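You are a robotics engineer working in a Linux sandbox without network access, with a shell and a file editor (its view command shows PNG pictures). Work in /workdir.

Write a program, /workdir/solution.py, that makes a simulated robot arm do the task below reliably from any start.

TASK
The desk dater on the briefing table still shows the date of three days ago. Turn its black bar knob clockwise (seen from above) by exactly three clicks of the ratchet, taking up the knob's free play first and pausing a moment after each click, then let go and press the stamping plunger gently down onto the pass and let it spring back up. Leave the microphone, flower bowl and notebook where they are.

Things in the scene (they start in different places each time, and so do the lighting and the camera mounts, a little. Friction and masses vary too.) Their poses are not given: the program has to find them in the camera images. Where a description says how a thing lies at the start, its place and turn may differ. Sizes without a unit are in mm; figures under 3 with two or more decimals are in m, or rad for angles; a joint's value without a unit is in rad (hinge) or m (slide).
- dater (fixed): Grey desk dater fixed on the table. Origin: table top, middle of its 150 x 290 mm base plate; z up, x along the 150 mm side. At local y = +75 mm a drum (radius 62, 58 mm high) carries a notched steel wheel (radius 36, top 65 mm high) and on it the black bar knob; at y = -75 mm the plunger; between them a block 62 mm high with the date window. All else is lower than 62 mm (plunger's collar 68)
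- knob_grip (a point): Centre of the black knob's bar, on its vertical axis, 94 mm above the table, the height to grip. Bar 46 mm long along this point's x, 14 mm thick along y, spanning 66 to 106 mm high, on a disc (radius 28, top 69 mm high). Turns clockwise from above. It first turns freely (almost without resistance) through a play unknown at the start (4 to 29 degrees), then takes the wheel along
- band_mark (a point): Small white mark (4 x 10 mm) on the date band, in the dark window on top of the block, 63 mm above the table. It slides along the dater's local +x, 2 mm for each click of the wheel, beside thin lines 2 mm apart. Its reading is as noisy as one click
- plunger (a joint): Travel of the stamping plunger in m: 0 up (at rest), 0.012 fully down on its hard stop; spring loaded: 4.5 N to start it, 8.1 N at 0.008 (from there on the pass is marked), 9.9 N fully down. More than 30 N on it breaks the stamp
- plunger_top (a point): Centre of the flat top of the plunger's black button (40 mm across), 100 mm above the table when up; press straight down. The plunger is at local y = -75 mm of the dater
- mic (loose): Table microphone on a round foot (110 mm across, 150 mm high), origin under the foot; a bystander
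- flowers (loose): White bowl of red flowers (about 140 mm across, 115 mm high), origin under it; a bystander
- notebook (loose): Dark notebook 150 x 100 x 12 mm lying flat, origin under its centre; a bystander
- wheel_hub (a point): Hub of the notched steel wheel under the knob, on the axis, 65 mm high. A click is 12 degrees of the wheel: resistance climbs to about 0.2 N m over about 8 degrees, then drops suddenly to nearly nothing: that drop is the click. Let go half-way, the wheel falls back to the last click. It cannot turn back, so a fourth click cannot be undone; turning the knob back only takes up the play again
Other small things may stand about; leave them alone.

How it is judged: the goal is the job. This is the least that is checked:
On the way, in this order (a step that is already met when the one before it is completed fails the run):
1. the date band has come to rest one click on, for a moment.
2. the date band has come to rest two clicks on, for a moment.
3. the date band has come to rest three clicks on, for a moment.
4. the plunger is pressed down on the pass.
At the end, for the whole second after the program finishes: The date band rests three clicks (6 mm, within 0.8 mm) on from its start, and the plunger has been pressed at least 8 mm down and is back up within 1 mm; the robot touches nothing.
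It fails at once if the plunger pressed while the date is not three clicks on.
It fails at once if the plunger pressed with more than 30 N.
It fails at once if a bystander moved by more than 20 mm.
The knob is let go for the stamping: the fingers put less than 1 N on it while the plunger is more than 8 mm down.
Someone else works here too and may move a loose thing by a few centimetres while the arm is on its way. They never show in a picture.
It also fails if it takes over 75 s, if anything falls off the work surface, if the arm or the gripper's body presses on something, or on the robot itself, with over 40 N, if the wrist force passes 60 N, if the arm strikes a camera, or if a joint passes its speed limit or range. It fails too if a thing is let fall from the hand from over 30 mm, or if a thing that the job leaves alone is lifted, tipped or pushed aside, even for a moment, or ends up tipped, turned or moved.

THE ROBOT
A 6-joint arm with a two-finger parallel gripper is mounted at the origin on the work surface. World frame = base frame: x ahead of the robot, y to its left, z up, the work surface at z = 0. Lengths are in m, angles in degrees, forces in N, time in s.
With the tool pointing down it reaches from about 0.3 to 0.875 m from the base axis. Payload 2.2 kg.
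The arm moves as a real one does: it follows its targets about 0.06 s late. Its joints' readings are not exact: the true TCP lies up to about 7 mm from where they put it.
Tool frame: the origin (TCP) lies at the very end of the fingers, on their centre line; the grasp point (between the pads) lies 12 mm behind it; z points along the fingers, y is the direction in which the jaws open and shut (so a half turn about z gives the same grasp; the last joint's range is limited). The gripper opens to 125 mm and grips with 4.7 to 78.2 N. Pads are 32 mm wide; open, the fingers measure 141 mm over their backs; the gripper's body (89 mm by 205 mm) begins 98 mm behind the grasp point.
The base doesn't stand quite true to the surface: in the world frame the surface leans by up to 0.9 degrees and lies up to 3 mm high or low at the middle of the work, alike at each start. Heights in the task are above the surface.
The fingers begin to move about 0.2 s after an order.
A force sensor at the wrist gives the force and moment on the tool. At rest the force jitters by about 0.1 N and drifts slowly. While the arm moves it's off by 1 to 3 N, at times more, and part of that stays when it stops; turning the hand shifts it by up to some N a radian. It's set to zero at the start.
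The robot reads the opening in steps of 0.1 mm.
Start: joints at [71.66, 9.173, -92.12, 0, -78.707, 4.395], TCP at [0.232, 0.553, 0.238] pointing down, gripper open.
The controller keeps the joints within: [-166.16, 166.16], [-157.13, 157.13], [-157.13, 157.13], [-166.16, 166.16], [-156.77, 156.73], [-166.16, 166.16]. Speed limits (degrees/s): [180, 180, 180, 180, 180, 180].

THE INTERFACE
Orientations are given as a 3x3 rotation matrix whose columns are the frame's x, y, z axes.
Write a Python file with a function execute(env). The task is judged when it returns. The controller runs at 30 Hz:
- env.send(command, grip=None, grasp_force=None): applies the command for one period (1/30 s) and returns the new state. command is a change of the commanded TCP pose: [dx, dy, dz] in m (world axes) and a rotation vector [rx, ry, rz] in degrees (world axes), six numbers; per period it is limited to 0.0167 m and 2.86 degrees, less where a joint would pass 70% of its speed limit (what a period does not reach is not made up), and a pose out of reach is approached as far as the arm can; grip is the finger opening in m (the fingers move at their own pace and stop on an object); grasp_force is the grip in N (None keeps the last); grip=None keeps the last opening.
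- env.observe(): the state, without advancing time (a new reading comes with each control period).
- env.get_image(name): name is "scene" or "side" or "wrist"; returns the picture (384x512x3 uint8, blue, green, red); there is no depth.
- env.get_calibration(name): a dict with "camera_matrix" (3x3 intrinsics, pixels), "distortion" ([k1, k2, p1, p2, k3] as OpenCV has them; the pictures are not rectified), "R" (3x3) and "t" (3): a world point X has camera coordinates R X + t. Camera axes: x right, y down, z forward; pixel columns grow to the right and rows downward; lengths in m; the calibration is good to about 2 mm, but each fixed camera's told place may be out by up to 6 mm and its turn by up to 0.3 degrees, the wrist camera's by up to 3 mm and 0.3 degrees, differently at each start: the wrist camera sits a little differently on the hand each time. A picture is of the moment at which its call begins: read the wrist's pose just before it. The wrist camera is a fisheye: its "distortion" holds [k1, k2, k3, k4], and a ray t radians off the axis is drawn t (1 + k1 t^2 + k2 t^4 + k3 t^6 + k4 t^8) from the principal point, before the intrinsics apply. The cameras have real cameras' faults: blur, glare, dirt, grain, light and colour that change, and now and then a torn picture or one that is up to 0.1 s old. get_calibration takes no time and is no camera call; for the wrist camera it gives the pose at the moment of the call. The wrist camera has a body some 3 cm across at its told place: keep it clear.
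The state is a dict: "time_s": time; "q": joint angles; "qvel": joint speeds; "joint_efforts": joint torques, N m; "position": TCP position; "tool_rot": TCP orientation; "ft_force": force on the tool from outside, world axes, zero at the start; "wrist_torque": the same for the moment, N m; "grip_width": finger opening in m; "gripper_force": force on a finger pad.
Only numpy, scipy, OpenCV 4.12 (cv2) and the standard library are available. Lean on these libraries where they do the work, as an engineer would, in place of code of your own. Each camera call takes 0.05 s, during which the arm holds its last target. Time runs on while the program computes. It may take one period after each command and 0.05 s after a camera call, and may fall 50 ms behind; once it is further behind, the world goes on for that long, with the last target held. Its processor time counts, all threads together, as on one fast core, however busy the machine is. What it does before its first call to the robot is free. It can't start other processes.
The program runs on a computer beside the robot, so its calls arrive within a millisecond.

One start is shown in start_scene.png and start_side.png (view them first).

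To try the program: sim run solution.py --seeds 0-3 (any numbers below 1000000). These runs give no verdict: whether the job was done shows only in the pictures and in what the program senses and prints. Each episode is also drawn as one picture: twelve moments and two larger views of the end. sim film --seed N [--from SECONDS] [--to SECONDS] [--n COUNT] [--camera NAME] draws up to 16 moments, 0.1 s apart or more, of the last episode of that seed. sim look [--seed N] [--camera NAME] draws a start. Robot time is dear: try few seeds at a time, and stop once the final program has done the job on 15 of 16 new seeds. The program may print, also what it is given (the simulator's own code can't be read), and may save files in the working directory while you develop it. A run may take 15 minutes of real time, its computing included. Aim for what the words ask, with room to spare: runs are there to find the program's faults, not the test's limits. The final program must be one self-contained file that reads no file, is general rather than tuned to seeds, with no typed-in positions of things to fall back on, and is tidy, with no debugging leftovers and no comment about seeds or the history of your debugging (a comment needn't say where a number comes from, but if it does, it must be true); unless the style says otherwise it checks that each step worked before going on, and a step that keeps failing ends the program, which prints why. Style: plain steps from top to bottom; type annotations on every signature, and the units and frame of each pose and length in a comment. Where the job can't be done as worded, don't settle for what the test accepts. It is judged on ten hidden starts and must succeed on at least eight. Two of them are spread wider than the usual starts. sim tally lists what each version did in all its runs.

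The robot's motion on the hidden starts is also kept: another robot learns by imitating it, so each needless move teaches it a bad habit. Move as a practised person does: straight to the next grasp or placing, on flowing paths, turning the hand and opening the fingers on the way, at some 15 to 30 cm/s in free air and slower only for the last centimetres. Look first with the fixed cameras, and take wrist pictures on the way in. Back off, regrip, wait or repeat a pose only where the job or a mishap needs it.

View /workdir/start_scene.png

View /workdir/start_side.png

```bash
cd /workdir; ls -la; sim --help; sim run --help; sim look --help; nproc; python3 -c "import matplotlib; print(matplotlib.__version__)"
```

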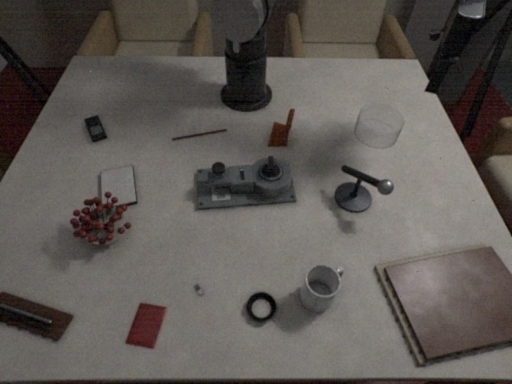

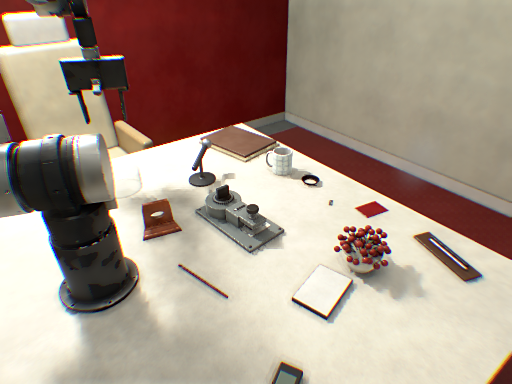

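```text
total 492
drwxr-xr-x  3 agent agent   4096 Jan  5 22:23 .
drwxr-xr-x 23 root  root    4096 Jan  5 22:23 ..
drwxr-xr-x  2 agent agent   4096 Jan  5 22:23 pics
-rw-r--r--  1 agent agent 252197 Jan  1  1970 start_scene.png
-rw-r--r--  1 agent agent 236604 Jan  1  1970 start_side.png
usage: sim [-h] {run,look,film,tally} ...

positional arguments:
  {run,look,film,tally}

options:
  -h, --help            show this help message and exit
usage: sim run [-h] [--seeds SEEDS] [--film] program

positional arguments:
  program

options:
  -h, --help     show this help message and exit
  --seeds SEEDS
  --film
usage: sim look [-h] [--seed SEED] [--camera CAMERA]

options:
  -h, --help       show this help message and exit
  --seed SEED
  --camera CAMERA
4
Traceback (most recent call last):
  File "<string>", line 1, in <module>
    import matplotlib; print(matplotlib.__version__)
    ^^^^^^^^^^^^^^^^^
ModuleNotFoundError: No module named 'matplotlib'
```

```bash
cd /workdir; mkdir -p data; cat > grab.py <<'E'
import numpy as np, pickle, time, os
def execute(env):
    d={'state':env.observe()}
    for n in ('scene','side','wrist'):
        d[n]=([env.get_image(n) for _ in range(3)],env.get_calibration(n))
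    k='%.5f'%d['scene'][1]['t'][0]
    pickle.dump(d,open('data/s_%s.pkl'%k,'wb'))
    print(k)
    if 1:
        np.set_printoptions(precision=4,suppress=True)
        print(d['state'])
        for n in ('scene','side','wrist'):
            c=d[n][1];print(n,c,-np.array(c['R']).T@c['t'])
E
sim run grab.py --seeds 0-1; ls pics data; sim look --seed 2
```

```text
seed 0: ran (1.75 s)
  peaks (forces smoothed over 0.04 s; joint_speed as a share of its limit): {'wrist_N': 0.11, 'joint_speed': 0.0}
  printed:
    -0.01923
    {'time_s': 0.0, 'q': array([ 71.6552,   9.1747, -92.7126,   0.133 , -78.6976,   4.3943]), 'qvel': array([ 0.039 , -0.0072, -0.1472, -0.0583, -0.09  ,  0.0183]), 'joint_efforts': array([  0.4335, -43.735 ,  30.2955,  -1.7625,  -0.0857,   0.0026]), 'position': array([0.2294, 0.5488, 0.2328]), 'tool_rot': array([[ 0.3869,  0.9221, -0.0054],
           [ 0.922 , -0.387 , -0.009 ],
           [-0.0104, -0.0015, -0.9999]]), 'ft_force': array([0., 0., 0.]), 'wrist_torque': array([-0.0001, -0.0011,  0.0007]), 'gripper_force': 0.0, 'grip_width': 0.12500799999999998}
    scene {'camera_matrix': array([[348.8213,   0.    , 255.5   ],
           [  0.    , 348.8213, 191.5   ],
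           [  0.    ,   0.    ,   1.    ]]), 'distortion': array([-0.05,  0.06,  0.  ,  0.  ,  0.  ]), 'R': array([[-0.0202,  0.9998, -0.0009],
           [ 0.7956,  0.0155, -0.6056],
           [-0.6055, -0.013 , -0.7957]]), 't': array([-0.0192, -0.3605,  1.3538])} [1.1061 0.0424 0.8589]
    side {'camera_matrix': array([[343.484,   0.   , 255.888],
           [  0.   , 343.484, 192.908],
           [  0.   ,   0.   ,   1.   ]]), 'distortion': array([0., 0., 0., 0., 0.]), 'R': array([[ 0.8196, -0.5726,  0.0198],
           [-0.2773, -0.4267, -0.8608],
           [ 0.5013,  0.7001, -0.5085]]), 't': array([-0.4278,  0.2271,  0.9327])} [-0.054  -0.801   0.6782]
    wrist {'camera_matrix': array([[171.144,   0.   , 264.756],
           [  0.   , 171.448, 194.716],
           [  0.   ,   0.   ,   1.   ]]), 'distortion': array([-0.0184, -0.0065,  0.0014, -0.0001]), 'R': array([[ 0.922 , -0.3871, -0.001 ],
           [-0.3743, -0.8922,  0.2528],
           [-0.0987, -0.2327, -0.9675]]), 't': array([-0.0146,  0.5433,  0.5944])} [0.2755 0.6174 0.4378]
seed 1: ran (1.75 s)
  peaks (forces smoothed over 0.04 s; joint_speed as a share of its limit): {'wrist_N': 0.11, 'joint_speed': 0.0}
  printed:
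    -0.05447
    {'time_s': 0.0, 'q': array([ 71.6553,   9.1748, -92.7127,   0.1329, -78.6976,   4.3945]), 'qvel': array([-0.0314,  0.0423, -0.1322, -0.0202,  0.1058,  0.1071]), 'joint_efforts': array([  0.4348, -43.7429,  30.2985,  -1.7616,  -0.079 ,   0.0058]), 'position': array([0.2294, 0.5488, 0.2328]), 'tool_rot': array([[ 0.3869,  0.9221, -0.0054],
           [ 0.922 , -0.387 , -0.009 ],
           [-0.0104, -0.0015, -0.9999]]), 'ft_force': array([0., 0., 0.]), 'wrist_torque': array([0.013 , 0.0086, 0.0049]), 'gripper_force': 0.0, 'grip_width': 0.12500799999999998}
    scene {'camera_matrix': array([[348.8213,   0.    , 255.5   ],
           [  0.    , 348.8213, 191.5   ],
           [  0.    ,   0.    ,   1.    ]]), 'distortion': array([-0.05,  0.06,  0.  ,  0.  ,  0.  ]), 'R': array([[ 0.0298,  0.9996,  0.0008],
           [ 0.7822, -0.0229, -0.6226],
           [-0.6223,  0.0192, -0.7825]]), 't': array([-0.0545, -0.3562,  1.3322])} [1.1093 0.0207 0.8207]
    side {'camera_matrix': array([[343.484,   0.   , 255.888],
           [  0.   , 343.484, 192.908],
           [  0.   ,   0.   ,   1.   ]]), 'distortion': array([0., 0., 0., 0., 0.]), 'R': array([[ 0.8092, -0.5874, -0.011 ],
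           [-0.3129, -0.415 , -0.8543],
           [ 0.4973,  0.6948, -0.5196]]), 't': array([-0.4103,  0.2481,  0.9335])} [-0.0546 -0.7866  0.6925]
    wrist {'camera_matrix': array([[171.144,   0.   , 264.756],
           [  0.   , 171.448, 194.716],
           [  0.   ,   0.   ,   1.   ]]), 'distortion': array([-0.0184, -0.0065,  0.0014, -0.0001]), 'R': array([[ 0.922 , -0.3871, -0.001 ],
           [-0.3743, -0.8922,  0.2528],
           [-0.0987, -0.2327, -0.9675]]), 't': array([-0.0146,  0.5433,  0.5944])} [0.2755 0.6174 0.4378]
2 run
data:
s_-0.01923.pkl
s_-0.05447.pkl

pics:
picture: /workdir/pics/look_1.png
```

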